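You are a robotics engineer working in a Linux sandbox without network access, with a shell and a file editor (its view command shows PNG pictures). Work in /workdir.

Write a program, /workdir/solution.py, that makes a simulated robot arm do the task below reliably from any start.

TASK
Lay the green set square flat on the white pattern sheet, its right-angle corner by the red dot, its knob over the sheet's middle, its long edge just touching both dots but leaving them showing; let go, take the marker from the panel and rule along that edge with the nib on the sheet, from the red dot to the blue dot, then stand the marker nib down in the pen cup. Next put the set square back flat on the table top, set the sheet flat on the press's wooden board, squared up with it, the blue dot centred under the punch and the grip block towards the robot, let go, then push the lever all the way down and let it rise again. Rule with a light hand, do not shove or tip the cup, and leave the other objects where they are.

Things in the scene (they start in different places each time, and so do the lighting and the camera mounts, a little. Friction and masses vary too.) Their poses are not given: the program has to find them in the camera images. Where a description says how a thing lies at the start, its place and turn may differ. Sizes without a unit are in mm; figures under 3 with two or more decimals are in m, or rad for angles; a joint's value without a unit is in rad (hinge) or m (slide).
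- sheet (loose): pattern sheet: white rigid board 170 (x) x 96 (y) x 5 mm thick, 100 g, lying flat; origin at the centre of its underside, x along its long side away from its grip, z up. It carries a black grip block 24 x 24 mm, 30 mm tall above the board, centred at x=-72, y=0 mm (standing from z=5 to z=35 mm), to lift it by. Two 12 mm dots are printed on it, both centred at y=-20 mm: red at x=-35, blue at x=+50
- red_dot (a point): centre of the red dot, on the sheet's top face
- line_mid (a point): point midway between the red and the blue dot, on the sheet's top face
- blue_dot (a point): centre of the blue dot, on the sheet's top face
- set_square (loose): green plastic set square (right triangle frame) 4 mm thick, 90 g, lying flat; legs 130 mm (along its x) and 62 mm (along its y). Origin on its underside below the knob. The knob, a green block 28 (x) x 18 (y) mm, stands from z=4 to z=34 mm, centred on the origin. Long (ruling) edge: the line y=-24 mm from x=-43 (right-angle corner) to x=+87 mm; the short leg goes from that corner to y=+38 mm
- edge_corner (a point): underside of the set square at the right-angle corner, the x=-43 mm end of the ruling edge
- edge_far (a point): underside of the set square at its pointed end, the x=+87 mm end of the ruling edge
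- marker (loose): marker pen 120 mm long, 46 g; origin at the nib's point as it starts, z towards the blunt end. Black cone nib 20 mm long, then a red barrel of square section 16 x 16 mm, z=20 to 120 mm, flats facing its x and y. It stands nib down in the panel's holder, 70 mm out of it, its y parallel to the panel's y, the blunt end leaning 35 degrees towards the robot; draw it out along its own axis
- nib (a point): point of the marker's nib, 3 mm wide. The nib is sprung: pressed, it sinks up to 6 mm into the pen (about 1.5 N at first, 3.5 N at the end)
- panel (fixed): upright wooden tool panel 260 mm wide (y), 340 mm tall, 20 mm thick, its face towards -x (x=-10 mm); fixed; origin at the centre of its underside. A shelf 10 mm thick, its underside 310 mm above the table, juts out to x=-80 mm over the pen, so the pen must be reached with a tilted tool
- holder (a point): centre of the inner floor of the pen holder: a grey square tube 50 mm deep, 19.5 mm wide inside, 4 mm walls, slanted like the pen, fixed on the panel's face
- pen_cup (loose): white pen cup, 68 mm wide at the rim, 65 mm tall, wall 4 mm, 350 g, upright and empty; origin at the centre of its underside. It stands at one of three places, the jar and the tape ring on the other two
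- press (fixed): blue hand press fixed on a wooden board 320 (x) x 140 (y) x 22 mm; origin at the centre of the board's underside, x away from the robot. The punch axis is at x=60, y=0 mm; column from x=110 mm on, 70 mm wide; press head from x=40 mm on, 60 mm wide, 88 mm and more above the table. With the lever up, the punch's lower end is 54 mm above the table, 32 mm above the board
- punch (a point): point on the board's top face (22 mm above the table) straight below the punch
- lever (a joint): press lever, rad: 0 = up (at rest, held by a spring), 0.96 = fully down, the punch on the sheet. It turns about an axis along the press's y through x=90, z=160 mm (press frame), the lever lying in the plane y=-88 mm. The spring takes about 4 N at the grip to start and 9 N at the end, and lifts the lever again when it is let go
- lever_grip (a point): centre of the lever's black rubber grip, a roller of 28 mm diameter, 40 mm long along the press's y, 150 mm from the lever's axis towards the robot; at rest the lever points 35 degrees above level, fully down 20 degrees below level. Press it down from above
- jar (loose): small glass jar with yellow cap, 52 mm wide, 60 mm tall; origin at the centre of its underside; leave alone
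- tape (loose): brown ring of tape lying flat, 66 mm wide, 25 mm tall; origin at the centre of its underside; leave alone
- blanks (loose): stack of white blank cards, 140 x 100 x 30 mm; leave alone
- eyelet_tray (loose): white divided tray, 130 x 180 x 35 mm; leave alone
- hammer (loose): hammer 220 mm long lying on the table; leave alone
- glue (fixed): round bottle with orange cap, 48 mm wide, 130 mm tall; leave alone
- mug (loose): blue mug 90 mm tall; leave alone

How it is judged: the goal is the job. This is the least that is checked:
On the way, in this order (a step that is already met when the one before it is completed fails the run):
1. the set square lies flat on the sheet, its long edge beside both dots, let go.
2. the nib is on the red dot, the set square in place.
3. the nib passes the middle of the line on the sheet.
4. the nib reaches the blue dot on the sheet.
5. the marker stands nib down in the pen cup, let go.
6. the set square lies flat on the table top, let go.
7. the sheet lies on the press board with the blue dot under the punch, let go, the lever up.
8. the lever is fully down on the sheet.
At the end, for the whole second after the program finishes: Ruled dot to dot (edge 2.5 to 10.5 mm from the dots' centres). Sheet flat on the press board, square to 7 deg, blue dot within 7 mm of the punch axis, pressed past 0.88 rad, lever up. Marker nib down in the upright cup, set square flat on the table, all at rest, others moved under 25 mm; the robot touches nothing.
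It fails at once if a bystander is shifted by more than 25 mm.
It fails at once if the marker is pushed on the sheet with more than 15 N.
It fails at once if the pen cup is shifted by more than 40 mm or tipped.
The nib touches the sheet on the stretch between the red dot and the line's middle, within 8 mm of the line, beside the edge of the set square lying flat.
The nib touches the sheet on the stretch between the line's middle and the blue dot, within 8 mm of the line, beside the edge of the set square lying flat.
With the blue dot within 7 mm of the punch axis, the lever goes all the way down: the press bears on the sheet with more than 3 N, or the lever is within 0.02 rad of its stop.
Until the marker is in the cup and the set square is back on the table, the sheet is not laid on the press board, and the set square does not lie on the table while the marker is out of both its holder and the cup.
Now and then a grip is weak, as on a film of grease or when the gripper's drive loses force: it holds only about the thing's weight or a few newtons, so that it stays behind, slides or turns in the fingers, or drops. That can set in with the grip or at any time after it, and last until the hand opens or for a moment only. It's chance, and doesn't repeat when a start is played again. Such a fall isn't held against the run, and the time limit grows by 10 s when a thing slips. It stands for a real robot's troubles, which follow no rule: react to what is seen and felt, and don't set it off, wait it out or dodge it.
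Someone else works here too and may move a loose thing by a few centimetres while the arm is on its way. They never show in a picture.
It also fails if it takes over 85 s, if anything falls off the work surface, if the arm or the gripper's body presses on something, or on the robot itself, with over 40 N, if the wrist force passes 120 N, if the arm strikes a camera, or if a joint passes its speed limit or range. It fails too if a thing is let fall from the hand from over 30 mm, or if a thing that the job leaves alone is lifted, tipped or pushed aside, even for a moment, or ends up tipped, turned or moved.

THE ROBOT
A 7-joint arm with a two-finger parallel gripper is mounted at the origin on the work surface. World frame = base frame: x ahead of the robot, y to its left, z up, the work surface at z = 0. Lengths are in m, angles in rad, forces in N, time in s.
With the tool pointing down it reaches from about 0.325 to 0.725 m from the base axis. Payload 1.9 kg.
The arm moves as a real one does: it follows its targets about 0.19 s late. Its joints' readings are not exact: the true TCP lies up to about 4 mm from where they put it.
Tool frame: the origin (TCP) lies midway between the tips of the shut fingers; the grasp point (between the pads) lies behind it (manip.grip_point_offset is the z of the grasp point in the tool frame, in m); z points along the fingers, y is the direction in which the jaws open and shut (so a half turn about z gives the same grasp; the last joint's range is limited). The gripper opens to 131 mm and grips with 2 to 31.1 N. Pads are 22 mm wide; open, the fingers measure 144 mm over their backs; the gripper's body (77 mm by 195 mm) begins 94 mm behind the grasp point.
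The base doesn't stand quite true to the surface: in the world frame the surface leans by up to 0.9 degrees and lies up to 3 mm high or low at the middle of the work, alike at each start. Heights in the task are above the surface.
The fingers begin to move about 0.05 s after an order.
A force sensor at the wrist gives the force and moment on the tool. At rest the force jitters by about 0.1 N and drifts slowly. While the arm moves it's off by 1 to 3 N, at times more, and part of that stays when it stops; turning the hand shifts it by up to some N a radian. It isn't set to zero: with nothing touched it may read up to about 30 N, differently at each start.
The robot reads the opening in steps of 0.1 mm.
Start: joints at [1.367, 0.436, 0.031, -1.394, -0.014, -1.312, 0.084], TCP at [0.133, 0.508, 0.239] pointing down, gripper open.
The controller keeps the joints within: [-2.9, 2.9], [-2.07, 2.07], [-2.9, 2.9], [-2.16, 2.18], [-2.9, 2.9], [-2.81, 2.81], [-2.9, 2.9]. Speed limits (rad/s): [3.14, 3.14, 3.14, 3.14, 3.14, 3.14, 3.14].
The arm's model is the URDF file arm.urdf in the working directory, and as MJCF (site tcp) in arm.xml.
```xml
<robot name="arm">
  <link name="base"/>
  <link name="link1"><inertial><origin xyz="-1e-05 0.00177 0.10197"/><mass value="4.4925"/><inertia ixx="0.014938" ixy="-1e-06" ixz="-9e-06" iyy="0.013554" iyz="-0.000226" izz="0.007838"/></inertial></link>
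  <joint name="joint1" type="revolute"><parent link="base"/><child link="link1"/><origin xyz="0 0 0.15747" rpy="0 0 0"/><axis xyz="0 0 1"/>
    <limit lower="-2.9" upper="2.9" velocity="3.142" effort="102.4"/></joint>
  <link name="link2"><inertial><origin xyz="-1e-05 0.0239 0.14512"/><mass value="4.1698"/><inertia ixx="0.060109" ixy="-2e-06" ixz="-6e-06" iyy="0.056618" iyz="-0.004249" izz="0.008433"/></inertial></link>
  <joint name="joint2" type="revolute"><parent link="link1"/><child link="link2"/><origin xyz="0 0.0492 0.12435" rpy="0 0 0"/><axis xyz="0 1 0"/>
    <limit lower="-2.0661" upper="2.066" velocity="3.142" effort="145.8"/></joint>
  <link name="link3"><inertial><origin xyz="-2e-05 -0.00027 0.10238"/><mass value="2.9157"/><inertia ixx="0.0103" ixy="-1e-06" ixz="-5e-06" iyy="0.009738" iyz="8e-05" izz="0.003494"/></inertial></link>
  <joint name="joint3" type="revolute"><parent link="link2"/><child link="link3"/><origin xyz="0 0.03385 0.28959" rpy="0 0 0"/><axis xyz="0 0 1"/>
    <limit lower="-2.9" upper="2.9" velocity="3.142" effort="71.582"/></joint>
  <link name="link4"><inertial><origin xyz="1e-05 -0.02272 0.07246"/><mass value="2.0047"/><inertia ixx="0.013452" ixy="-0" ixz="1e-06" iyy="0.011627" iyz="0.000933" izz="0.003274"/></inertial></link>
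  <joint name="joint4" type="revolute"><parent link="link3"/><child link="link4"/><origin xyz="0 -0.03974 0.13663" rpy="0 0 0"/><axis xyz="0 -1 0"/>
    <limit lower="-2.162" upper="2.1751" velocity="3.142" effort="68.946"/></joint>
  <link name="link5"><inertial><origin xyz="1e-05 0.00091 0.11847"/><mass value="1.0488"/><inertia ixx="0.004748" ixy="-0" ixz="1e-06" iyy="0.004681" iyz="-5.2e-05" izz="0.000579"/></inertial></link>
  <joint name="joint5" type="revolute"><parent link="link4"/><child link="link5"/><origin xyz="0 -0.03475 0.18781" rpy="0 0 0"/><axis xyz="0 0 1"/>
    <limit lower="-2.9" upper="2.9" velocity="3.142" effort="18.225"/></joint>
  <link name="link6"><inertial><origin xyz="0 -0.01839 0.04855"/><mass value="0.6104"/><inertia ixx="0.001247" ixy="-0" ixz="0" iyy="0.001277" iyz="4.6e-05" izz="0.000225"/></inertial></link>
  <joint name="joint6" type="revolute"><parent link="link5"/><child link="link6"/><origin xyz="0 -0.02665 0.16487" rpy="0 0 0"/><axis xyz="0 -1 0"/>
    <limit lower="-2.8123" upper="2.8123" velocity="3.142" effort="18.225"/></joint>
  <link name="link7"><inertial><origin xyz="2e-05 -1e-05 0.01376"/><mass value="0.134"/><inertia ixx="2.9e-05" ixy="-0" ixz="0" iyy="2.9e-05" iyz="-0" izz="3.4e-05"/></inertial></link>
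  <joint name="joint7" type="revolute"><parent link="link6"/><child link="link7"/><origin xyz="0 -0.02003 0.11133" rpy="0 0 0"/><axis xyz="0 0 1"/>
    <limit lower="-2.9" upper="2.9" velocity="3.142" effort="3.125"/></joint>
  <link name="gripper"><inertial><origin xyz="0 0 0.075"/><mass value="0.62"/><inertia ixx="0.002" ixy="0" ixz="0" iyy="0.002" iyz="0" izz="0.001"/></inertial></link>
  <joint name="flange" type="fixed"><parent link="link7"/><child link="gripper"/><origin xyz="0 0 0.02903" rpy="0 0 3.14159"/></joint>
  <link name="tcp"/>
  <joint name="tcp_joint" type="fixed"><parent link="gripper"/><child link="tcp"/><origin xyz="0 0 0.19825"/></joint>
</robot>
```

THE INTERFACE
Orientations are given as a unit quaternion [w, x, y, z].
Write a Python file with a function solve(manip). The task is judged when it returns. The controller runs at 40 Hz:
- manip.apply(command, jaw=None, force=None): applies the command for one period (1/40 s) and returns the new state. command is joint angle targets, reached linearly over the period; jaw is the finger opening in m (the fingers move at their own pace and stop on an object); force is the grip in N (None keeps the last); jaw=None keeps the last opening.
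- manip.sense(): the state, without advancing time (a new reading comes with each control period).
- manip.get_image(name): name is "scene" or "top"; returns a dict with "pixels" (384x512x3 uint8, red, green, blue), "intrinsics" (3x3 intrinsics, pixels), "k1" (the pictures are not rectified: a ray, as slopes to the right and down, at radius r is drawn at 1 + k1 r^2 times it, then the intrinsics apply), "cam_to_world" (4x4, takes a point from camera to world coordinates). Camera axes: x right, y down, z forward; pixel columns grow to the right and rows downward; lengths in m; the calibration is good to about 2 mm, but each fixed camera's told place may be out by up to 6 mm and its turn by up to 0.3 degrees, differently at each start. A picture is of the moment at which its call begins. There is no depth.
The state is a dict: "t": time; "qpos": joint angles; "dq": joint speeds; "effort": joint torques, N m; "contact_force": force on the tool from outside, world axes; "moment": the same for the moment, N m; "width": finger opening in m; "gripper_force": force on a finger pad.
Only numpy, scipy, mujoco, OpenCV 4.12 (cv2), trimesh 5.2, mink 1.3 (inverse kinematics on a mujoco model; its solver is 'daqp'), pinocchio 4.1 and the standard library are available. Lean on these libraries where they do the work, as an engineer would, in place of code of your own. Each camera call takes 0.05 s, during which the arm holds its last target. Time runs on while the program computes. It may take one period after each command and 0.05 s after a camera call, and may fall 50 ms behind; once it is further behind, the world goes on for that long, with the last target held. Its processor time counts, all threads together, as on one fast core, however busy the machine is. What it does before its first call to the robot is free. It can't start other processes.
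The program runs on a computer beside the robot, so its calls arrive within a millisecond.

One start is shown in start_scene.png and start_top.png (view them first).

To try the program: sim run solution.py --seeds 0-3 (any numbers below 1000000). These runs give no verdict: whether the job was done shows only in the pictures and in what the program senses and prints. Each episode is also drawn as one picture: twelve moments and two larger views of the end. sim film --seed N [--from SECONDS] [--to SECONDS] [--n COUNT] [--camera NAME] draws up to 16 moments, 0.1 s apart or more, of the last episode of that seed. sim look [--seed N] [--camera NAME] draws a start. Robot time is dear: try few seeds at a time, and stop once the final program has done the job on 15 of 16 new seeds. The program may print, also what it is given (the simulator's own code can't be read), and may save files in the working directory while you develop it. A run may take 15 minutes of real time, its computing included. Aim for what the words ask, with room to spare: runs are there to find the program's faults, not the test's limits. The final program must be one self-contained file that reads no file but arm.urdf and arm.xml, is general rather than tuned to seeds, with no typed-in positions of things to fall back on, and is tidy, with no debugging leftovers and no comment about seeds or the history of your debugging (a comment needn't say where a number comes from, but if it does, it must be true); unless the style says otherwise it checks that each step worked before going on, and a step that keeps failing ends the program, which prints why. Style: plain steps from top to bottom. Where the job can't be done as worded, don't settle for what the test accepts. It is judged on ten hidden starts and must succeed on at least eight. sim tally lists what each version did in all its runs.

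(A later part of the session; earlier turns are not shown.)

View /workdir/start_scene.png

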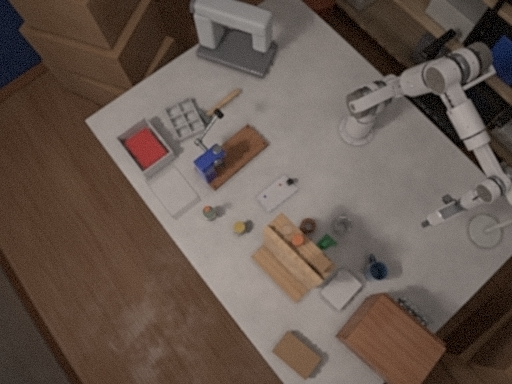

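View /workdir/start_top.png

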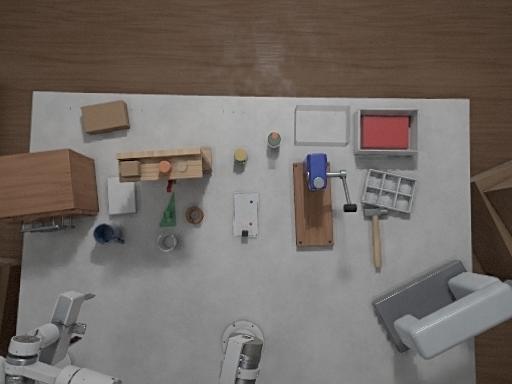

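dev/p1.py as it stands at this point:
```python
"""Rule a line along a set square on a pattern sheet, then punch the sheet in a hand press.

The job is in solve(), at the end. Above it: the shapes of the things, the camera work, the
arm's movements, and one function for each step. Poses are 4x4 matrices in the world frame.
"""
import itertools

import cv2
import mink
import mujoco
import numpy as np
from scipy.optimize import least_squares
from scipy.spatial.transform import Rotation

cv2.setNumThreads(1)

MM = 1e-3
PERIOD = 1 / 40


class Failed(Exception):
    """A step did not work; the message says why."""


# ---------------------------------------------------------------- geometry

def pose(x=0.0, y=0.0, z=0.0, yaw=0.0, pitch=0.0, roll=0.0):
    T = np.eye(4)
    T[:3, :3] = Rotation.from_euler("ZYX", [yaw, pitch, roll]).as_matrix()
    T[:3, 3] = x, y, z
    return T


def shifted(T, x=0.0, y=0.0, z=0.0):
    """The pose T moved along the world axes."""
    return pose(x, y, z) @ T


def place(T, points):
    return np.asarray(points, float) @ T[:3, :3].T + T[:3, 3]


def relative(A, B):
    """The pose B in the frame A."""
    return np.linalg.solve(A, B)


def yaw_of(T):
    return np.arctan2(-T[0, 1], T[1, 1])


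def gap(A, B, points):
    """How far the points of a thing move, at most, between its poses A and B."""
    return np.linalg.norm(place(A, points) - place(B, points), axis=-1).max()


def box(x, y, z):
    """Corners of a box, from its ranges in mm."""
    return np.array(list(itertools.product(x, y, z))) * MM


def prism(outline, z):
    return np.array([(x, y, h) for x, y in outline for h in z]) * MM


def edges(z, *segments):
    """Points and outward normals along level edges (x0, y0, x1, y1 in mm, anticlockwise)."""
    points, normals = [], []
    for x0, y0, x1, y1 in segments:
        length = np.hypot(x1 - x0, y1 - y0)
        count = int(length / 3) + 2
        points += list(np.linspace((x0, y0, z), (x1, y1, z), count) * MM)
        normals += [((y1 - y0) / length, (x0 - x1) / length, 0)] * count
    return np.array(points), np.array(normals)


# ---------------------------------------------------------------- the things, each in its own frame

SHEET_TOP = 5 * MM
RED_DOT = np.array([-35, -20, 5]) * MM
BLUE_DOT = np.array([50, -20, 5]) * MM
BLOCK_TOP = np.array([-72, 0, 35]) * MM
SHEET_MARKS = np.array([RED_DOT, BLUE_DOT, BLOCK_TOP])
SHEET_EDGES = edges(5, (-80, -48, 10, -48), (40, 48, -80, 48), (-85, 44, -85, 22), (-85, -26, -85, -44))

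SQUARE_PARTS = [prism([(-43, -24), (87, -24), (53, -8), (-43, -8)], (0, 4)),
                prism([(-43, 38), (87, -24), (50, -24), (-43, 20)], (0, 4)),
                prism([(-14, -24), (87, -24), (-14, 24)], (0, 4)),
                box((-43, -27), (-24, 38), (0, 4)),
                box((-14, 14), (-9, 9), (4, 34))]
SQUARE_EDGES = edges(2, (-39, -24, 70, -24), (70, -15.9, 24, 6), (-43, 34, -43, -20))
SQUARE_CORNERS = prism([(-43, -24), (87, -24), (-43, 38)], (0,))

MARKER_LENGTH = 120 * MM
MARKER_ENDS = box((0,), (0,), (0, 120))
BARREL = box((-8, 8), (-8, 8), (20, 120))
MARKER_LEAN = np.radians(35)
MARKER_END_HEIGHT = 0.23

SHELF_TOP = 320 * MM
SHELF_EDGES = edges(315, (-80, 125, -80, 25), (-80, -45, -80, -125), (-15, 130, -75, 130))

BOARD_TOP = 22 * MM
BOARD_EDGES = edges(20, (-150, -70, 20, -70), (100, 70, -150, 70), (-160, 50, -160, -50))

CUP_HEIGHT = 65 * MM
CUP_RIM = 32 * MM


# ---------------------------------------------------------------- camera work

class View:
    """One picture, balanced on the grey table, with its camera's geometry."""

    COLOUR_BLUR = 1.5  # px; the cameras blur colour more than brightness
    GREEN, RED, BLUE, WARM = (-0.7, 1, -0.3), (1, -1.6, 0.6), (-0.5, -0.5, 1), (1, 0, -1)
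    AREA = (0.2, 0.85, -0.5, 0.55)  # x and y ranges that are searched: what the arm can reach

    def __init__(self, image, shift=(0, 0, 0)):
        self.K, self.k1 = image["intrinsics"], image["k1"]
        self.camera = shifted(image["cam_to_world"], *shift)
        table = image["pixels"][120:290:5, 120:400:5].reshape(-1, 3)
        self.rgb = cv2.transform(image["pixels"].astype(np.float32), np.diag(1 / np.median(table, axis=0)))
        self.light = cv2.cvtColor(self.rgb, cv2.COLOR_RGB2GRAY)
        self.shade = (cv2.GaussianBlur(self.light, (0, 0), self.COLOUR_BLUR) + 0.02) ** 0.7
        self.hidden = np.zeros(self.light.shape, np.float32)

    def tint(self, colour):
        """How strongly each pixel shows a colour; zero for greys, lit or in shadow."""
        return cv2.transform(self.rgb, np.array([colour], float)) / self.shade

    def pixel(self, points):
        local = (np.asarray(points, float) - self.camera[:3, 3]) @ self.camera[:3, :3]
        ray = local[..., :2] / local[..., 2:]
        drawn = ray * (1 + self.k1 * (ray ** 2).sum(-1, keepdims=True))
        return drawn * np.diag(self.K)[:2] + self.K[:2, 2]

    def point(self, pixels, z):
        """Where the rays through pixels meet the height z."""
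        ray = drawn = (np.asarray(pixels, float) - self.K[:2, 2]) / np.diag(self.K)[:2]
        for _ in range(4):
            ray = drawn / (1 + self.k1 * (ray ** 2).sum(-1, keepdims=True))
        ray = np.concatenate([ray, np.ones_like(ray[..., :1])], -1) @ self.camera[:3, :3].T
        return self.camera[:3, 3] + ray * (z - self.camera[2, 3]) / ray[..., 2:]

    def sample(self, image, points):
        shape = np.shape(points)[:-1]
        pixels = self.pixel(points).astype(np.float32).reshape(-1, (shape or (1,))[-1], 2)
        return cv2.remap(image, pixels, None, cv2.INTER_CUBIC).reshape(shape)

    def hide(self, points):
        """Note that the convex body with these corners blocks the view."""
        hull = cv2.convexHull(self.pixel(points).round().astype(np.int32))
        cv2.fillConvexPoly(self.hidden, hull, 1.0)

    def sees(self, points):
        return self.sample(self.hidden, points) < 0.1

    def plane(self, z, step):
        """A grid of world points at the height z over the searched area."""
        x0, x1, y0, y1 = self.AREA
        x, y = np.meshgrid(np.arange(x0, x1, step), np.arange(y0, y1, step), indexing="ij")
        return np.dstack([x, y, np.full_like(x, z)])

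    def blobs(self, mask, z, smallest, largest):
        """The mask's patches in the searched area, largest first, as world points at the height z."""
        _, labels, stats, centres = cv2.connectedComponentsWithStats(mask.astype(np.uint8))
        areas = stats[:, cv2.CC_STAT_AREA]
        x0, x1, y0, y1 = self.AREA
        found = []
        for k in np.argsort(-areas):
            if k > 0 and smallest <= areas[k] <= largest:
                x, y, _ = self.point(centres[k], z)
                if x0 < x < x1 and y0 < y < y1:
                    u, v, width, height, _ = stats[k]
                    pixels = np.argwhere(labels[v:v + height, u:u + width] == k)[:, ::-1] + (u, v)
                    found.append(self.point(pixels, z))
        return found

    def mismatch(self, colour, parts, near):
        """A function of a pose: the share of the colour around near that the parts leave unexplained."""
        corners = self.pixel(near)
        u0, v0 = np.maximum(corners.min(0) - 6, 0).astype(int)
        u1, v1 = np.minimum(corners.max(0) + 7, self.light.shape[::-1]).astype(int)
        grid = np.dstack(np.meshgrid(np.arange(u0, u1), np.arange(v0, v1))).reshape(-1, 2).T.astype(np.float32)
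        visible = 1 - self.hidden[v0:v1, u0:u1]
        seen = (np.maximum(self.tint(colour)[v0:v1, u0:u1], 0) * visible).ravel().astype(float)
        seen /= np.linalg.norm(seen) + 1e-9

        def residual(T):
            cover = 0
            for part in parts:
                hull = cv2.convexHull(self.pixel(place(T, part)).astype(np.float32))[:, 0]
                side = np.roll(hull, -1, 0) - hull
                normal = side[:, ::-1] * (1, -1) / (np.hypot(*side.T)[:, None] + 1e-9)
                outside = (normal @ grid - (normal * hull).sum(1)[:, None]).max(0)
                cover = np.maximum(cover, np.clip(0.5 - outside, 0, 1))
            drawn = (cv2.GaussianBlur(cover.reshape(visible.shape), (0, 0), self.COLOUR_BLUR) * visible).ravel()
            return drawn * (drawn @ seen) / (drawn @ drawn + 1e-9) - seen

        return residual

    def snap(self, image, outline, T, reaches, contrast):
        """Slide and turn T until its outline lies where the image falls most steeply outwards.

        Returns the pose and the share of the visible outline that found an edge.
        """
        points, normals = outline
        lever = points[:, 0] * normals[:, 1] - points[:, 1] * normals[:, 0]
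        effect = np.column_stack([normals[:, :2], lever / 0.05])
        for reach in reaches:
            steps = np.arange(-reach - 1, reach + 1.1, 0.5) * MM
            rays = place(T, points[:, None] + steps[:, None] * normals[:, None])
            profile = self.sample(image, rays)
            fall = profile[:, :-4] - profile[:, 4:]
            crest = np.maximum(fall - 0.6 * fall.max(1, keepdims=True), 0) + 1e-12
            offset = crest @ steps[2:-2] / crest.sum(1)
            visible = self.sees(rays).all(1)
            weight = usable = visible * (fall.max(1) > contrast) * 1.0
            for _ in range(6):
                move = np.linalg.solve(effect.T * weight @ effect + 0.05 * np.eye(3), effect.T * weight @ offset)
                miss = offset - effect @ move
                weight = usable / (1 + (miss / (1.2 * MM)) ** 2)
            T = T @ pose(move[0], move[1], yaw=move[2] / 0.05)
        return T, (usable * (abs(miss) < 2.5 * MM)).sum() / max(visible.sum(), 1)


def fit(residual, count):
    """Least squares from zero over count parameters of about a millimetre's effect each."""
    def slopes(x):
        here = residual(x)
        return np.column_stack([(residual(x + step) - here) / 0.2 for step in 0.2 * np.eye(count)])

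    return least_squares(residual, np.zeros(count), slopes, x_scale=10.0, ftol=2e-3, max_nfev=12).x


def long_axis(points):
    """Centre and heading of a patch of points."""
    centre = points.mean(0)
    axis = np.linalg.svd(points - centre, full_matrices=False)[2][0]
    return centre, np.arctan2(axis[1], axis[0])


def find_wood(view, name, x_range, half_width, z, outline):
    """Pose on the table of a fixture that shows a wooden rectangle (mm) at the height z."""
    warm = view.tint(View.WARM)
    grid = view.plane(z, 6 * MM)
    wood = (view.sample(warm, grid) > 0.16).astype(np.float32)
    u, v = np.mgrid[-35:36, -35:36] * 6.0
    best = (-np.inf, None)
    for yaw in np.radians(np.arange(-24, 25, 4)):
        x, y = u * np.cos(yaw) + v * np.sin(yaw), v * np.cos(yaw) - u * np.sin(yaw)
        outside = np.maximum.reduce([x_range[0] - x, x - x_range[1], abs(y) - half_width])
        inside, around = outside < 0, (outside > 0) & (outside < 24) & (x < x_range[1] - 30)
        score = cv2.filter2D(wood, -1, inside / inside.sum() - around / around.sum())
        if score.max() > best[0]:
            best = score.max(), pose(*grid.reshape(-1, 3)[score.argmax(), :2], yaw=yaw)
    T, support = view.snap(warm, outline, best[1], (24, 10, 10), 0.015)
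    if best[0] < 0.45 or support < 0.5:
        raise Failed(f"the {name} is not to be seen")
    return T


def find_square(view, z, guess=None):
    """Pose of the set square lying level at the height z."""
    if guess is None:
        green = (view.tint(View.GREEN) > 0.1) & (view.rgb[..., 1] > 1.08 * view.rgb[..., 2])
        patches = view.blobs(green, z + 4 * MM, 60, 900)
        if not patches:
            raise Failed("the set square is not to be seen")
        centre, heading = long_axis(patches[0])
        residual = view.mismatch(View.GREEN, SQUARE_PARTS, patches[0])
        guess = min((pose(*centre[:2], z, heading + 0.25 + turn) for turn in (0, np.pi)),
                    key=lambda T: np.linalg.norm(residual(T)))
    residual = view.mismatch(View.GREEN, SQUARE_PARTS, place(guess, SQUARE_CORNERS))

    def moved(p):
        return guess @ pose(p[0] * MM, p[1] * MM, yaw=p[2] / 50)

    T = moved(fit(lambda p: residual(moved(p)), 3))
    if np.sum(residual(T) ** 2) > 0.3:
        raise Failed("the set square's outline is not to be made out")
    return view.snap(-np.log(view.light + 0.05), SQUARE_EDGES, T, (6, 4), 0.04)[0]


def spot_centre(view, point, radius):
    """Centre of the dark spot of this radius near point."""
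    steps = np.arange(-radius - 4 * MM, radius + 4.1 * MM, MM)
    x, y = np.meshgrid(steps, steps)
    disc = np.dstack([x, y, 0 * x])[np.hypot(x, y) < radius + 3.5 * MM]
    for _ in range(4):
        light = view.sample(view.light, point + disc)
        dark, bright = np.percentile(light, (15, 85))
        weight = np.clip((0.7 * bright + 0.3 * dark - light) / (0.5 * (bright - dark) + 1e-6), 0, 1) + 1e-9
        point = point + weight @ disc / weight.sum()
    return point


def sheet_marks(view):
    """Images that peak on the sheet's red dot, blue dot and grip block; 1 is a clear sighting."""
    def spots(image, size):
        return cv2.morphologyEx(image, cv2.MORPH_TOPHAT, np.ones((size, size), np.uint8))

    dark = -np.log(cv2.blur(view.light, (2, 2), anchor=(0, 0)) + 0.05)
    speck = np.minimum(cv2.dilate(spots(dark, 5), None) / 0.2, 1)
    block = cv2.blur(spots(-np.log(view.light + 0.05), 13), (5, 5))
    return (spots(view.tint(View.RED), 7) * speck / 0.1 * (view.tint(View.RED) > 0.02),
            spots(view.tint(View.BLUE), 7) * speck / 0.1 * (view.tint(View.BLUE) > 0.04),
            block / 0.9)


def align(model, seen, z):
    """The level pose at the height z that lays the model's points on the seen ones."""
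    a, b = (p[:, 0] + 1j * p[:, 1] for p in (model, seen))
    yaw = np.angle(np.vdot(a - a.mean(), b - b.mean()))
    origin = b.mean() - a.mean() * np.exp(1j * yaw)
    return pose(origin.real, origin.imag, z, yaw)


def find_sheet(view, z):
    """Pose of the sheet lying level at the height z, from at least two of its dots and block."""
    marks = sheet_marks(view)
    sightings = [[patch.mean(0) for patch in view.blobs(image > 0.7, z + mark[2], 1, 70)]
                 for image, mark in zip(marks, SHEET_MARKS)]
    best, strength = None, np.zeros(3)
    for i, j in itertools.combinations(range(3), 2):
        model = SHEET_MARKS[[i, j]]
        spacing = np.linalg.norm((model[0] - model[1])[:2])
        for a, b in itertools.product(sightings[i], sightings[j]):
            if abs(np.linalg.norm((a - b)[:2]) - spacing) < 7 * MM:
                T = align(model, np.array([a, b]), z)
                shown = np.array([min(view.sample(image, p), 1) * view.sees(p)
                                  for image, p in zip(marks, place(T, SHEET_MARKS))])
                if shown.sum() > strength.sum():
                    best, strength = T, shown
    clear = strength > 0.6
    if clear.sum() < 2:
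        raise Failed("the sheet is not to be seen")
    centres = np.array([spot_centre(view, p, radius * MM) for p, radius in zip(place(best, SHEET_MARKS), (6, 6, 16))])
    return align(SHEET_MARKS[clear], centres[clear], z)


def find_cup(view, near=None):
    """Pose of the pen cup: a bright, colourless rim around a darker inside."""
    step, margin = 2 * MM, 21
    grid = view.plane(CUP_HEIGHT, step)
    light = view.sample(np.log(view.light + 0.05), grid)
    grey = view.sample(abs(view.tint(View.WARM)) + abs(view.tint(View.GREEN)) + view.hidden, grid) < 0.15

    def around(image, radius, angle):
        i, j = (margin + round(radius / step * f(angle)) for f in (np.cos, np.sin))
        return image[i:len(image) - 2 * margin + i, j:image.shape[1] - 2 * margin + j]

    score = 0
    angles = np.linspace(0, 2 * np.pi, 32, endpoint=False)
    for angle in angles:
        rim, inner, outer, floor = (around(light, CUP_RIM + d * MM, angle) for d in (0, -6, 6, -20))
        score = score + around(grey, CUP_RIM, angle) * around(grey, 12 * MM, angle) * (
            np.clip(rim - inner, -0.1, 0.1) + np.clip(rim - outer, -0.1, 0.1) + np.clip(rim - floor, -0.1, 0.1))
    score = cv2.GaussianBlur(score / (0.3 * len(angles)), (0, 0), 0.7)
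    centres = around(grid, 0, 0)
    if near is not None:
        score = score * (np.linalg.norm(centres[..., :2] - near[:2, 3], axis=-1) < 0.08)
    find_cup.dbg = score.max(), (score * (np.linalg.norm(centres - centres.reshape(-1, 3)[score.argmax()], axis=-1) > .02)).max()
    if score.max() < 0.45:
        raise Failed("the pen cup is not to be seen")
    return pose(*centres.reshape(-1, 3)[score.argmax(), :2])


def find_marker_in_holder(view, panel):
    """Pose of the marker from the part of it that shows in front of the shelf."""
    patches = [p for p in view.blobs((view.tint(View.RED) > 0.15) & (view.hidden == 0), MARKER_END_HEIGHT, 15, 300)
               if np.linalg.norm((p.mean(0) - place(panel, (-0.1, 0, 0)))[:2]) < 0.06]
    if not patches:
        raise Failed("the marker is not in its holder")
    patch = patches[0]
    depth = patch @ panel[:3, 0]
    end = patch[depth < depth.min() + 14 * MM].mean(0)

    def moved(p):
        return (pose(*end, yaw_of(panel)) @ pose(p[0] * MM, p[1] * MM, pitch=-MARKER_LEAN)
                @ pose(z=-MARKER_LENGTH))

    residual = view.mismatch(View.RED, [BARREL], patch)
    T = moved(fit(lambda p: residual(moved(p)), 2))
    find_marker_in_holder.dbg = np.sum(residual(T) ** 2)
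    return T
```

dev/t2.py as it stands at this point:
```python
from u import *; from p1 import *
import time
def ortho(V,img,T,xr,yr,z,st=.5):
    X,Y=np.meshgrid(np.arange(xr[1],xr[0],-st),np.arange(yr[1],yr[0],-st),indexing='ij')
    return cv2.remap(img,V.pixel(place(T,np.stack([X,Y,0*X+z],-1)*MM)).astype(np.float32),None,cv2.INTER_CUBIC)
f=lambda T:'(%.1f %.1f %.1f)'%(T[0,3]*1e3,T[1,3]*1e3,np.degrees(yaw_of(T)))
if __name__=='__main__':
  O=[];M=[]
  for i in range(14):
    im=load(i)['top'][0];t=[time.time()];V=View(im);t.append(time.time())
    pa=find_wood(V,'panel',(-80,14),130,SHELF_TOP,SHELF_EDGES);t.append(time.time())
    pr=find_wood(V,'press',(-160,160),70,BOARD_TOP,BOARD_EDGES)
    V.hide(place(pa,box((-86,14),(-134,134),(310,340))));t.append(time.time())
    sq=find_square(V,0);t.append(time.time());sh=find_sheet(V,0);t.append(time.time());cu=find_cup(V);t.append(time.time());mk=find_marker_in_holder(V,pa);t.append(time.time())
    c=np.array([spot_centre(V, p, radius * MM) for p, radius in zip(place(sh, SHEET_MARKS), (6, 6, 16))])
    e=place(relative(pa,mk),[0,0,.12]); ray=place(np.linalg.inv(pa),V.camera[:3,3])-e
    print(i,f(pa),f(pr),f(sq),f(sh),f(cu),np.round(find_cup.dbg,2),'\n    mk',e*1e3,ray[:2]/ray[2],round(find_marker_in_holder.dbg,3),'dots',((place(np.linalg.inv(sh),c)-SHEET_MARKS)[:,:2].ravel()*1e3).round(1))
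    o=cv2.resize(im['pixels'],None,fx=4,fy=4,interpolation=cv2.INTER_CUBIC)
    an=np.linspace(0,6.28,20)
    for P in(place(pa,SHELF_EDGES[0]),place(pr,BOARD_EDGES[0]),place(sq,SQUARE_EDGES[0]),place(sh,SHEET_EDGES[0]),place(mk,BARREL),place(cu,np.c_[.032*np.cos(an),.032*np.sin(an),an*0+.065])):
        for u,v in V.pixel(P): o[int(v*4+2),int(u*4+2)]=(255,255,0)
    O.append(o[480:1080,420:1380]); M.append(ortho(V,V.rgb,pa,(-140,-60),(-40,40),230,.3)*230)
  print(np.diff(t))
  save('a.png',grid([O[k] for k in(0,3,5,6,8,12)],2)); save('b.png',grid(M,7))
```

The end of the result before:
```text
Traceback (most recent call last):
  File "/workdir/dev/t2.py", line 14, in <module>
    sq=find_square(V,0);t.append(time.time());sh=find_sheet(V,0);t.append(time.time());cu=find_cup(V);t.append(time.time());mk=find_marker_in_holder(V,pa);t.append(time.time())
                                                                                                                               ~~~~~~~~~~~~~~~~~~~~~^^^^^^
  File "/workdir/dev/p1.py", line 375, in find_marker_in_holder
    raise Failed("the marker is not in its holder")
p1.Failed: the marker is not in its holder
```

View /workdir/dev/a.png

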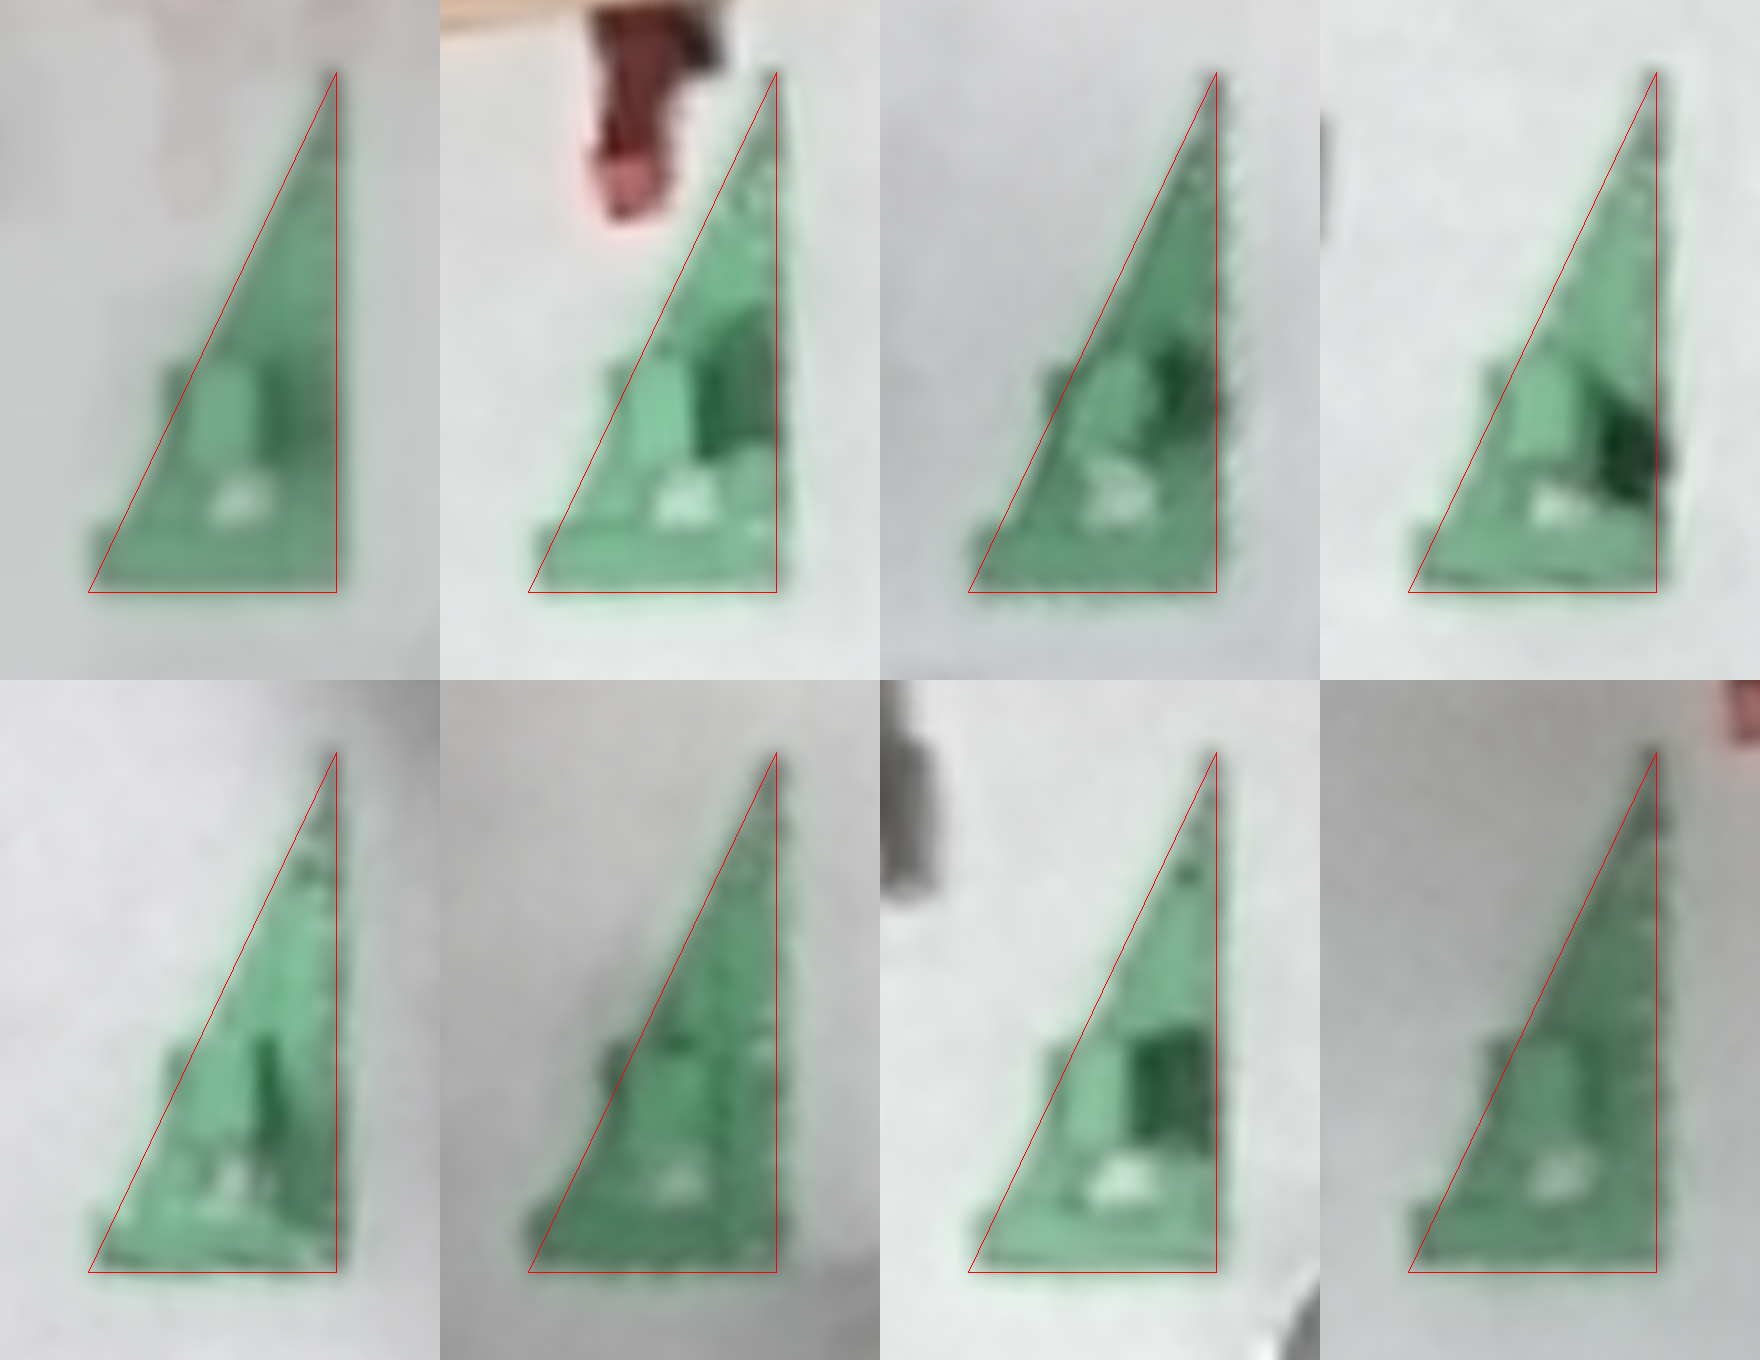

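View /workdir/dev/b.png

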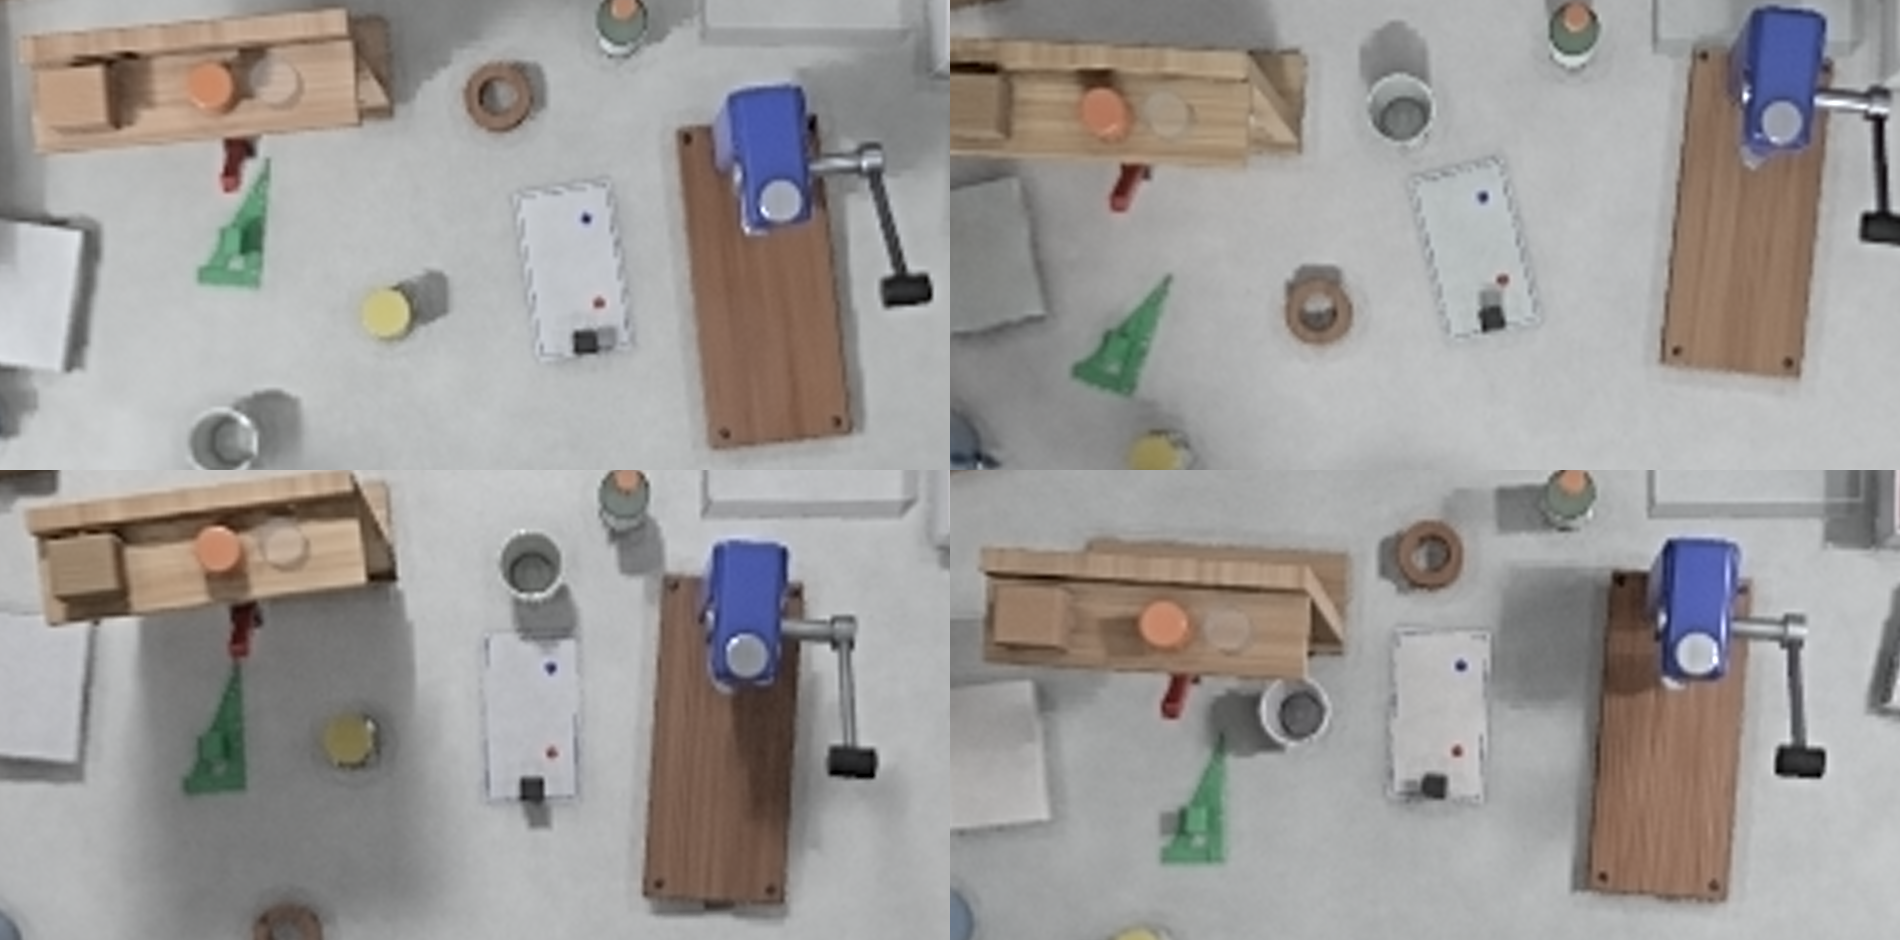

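```bash
cd /workdir/dev; python3 -c "
from t2 import *
V=View(load(0)['top'][0]);pa=find_wood(V,'panel',(-80,14),130,SHELF_TOP,SHELF_EDGES);print(f(pa))
u,v=V.pixel([.63,.285,0]).astype(int);print(V.tint(V.RED)[v-10:v+8,u-7:u+8].round(2)); print(V.rgb[v,u],V.rgb[v-14,u])
"
```

```text
(764.5 -494.6 -0.3)
[[ 0.09  0.08  0.09  0.09  0.1   0.09  0.1   0.1   0.1   0.09  0.09  0.08  0.08  0.07  0.08]
 [ 0.07  0.08  0.08  0.08  0.09  0.1   0.11  0.12  0.12  0.12  0.11  0.09  0.08  0.07  0.06]
 [ 0.06  0.07  0.07  0.07  0.08  0.11  0.14  0.17  0.18  0.17  0.15  0.12  0.08  0.05  0.04]
 [ 0.04  0.04  0.04  0.05  0.09  0.13  0.2   0.24  0.27  0.25  0.2   0.14  0.08  0.05  0.02]
 [ 0.02  0.02  0.03  0.04  0.08  0.15  0.24  0.33  0.38  0.35  0.27  0.17  0.08  0.03  0.01]
 [ 0.    0.01  0.01  0.03  0.07  0.17  0.29  0.4   0.42  0.39  0.31  0.17  0.08  0.03 -0.01]
 [-0.   -0.    0.01  0.03  0.08  0.16  0.29  0.41  0.44  0.39  0.29  0.16  0.07  0.01 -0.02]
 [-0.   -0.    0.01  0.03  0.08  0.17  0.31  0.4   0.42  0.34  0.23  0.12  0.04 -0.01 -0.04]
 [-0.01 -0.    0.01  0.03  0.09  0.19  0.31  0.41  0.37  0.27  0.15  0.07  0.01 -0.02 -0.05]
 [-0.01 -0.    0.02  0.05  0.11  0.22  0.34  0.4   0.33  0.2   0.11  0.03 -0.02 -0.05 -0.08]
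 [-0.01  0.    0.03  0.07  0.15  0.27  0.37  0.39  0.3   0.16  0.07  0.02 -0.04 -0.08 -0.1 ]
 [-0.01  0.    0.03  0.1   0.19  0.32  0.43  0.41  0.28  0.15  0.05 -0.   -0.06 -0.11 -0.14]
 [ 0.    0.01  0.05  0.12  0.23  0.37  0.45  0.41  0.29  0.15  0.04 -0.03 -0.09 -0.14 -0.18]
 [-0.    0.02  0.06  0.14  0.27  0.39  0.46  0.42  0.29  0.14  0.03 -0.06 -0.12 -0.19 -0.23]
 [-0.    0.02  0.07  0.15  0.26  0.38  0.44  0.39  0.27  0.13  0.   -0.08 -0.17 -0.24 -0.27]
 [ 0.    0.02  0.06  0.13  0.22  0.33  0.36  0.32  0.2   0.08 -0.04 -0.14 -0.21 -0.29 -0.3 ]
 [-0.01  0.01  0.03  0.09  0.16  0.24  0.26  0.22  0.13  0.01 -0.09 -0.2  -0.3  -0.33 -0.33]
 [-0.   -0.    0.02  0.06  0.09  0.13  0.14  0.11  0.04 -0.05 -0.16 -0.27 -0.36 -0.38 -0.36]]
[0.481  0.2403 0.2252] [0.9747 0.7987 0.6755]
```

```bash
cd /workdir/dev; python3 - <<'E'
s=open('p1.py').read()
s=s.replace('''def find_wood(view, name, x_range, half_width, z, outline):
    """Pose on the table of a fixture that shows a wooden rectangle (mm) at the height z."""''','''def find_wood(view, name, x_range, half_width, z, outline, allowed):
    """Pose on the table of a fixture that shows a wooden rectangle (mm) at the height z."""''')
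s=s.replace('''(view.sample(warm, grid) > 0.16).astype(np.float32)''','''(view.sample(warm - np.maximum(view.tint(View.RED), 0), grid) > 0.12).astype(np.float32)''')
s=s.replace('''        score = cv2.filter2D(wood, -1, inside / inside.sum() - around / around.sum())
''','''        template = inside / inside.sum() - around / around.sum()
        score = cv2.filter2D(wood, -1, template, borderType=cv2.BORDER_CONSTANT) * allowed(grid)
''')
s=s.replace('''def find_square(''','''def find_fixtures(view):
    """Poses of the press and the panel: the wood under the blue body, and the wood away from it."""
    blue = view.blobs(view.tint(View.BLUE) > 0.4, 0.15, 200, 2000)
    if not blue:
        raise Failed("the press is not to be seen")

    def by_press(grid):
        return np.linalg.norm((grid - blue[0].mean(0))[..., :2], axis=-1) < 0.22

    return (find_wood(view, "press board", (-160, 160), 70, BOARD_TOP, BOARD_EDGES, by_press),
            find_wood(view, "panel", (-80, 14), 130, SHELF_TOP, SHELF_EDGES, lambda grid: ~by_press(grid)))


def find_square(''')
open('p1.py','w').write(s)
s=open('t2.py').read()
s=s.replace("pa=find_wood(V,'panel',(-80,14),130,SHELF_TOP,SHELF_EDGES)","pr,pa=find_fixtures(V)").replace("    pr=find_wood(V,'press',(-160,160),70,BOARD_TOP,BOARD_EDGES)\n","")
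open('t2.py','w').write(s)
E
OMP_NUM_THREADS=1 python3 t2.py
```

```text
0 (691.9 259.2 5.2) (518.7 -241.2 6.1) (557.2 280.5 -4.2) (528.3 -53.8 9.1) (360.0 286.0 -0.0) [0.8  0.48] 
    mk [-105.1362   -4.3654  230.    ] [-0.1418 -0.192 ] 0.06 dots [ 0.1  0.5  0.3 -0.2 -0.4 -0.3]
1 (677.0 301.9 -3.9) (590.5 -249.1 3.3) (477.0 276.8 22.4) (518.6 22.1 -5.4) (440.0 152.0 -0.0) [0.69 0.6 ] 
    mk [-104.5383   -4.5     230.    ] [-0.1074 -0.2434] 0.027 dots [ 0.   0.6 -0.3 -0.1  0.3 -0.4]
2 (695.6 252.2 -7.6) (552.4 -289.8 6.5) (463.1 323.7 8.9) (545.6 -72.4 4.2) (676.0 32.0 -0.0) [0.65 0.55] 
    mk [-105.4242   -3.6261  230.    ] [-0.1012 -0.2081] 0.07 dots [ 0.2  0.6  0.6 -0.3 -0.8 -0.3]
3 (704.1 270.8 -3.4) (531.1 -238.6 -5.6) (481.3 287.6 9.4) (480.0 42.8 4.0) (640.0 14.0 -0.0) [0.86 0.52] 
    mk [-103.5118   -6.8789  230.    ] [-0.113  -0.2169] 0.035 dots [ 0.1  0.7  0.3 -0.3 -0.4 -0.4]
4 (673.4 298.2 -2.5) (588.0 -273.7 -6.3) (452.2 347.5 -17.4) (549.9 -4.8 13.4) (678.0 66.0 -0.0) [0.8  0.46] 
    mk [-105.6236   -4.6529  230.    ] [-0.1084 -0.2449] 0.027 dots [-0.6  0.3 -0.5  0.1  1.1 -0.4]
5 (647.3 301.6 -2.3) (586.0 -259.5 -3.7) (435.2 351.2 3.2) (507.8 -55.8 11.7) (372.0 270.0 -0.0) [0.73 0.55] 
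    mk [-103.5951   -6.8837  230.    ] [-0.0872 -0.2284] 0.062 dots [ 0.3  1.  -0.1 -0.3 -0.2 -0.7]
6 (676.8 205.0 -10.7) (536.5 -246.6 6.1) (510.7 321.7 -7.7) (471.0 -31.9 -8.8) (646.0 4.0 -0.0) [0.73 0.49] 
    mk [-104.4193   -4.2755  230.    ] [-0.0619 -0.2013] 0.016 dots [-0.4 -0.1 -0.1  0.1  0.5 -0. ]
7 (690.4 252.6 5.8) (528.3 -202.1 -4.2) (521.8 299.7 3.8) (550.1 -11.1 1.3) (694.0 -12.0 -0.0) [0.73 0.46] 
    mk [-103.156    -4.8052  230.    ] [-0.158  -0.1817] 0.028 dots [ 1.5  0.5  1.1 -0.6 -2.6  0.1]
8 (656.9 251.1 -2.9) (541.3 -277.7 3.8) (481.2 317.7 -0.9) (489.5 -69.8 8.1) (356.0 222.0 -0.0) [0.74 0.51] 
    mk [-104.4864   -4.0157  230.    ] [-0.0769 -0.1969] 0.031 dots [-0.1 -0.8 -0.5  0.3  0.6  0.4]
9 (698.7 233.0 -4.9) (554.1 -287.2 2.9) (481.6 279.4 -7.1) (471.8 -11.8 8.4) (638.0 -14.0 -0.0) [0.88 0.45] 
    mk [-106.545    -3.8363  230.    ] [-0.1133 -0.1986] 0.045 dots [-0.1  1.1 -0.  -0.3  0.1 -0.8]
10 (676.8 259.7 7.0) (592.5 -288.0 -5.0) (452.2 256.7 -6.7) (540.6 -51.1 9.4) (350.0 286.0 -0.0) [0.78 0.45] 
    mk [-107.5765   -2.9372  230.    ] [-0.1186 -0.1843] 0.032 dots [-0.2  0.3 -0.3 -0.   0.5 -0.3]
11 (640.8 276.5 3.6) (585.3 -265.0 -6.7) (462.5 283.7 7.9) (551.5 35.2 -11.9) (694.0 -22.0 -0.0) [0.79 0.45] 
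    mk [-106.8047   -4.4766  230.    ] [-0.1038 -0.2057] 0.034 dots [-0.3 -0.4 -0.1  0.2  0.5  0.2]
12 (643.2 253.2 -3.6) (534.9 -196.7 -4.8) (450.5 271.9 -1.0) (554.4 32.0 -3.1) (554.0 166.0 -0.0) [0.65 0.44] 
    mk [-102.6073   -4.6332  230.    ] [-0.0748 -0.2014] 0.025 dots [ 0.3 -0.6  0.7  0.  -1.   0.6]
13 (674.7 291.8 -3.9) (596.0 -255.5 -3.5) (480.3 325.9 5.3) (538.5 -65.3 9.9) (302.0 338.0 -0.0) [0.76 0.48] 
    mk [-103.8212   -6.9437  230.    ] [-0.0816 -0.2337] 0.038 dots [ 0.1  0.8  0.5 -0.3 -0.6 -0.4]
[0.0044 0.0928 0.0001 0.0229 0.0129 0.0666 0.0068]
```

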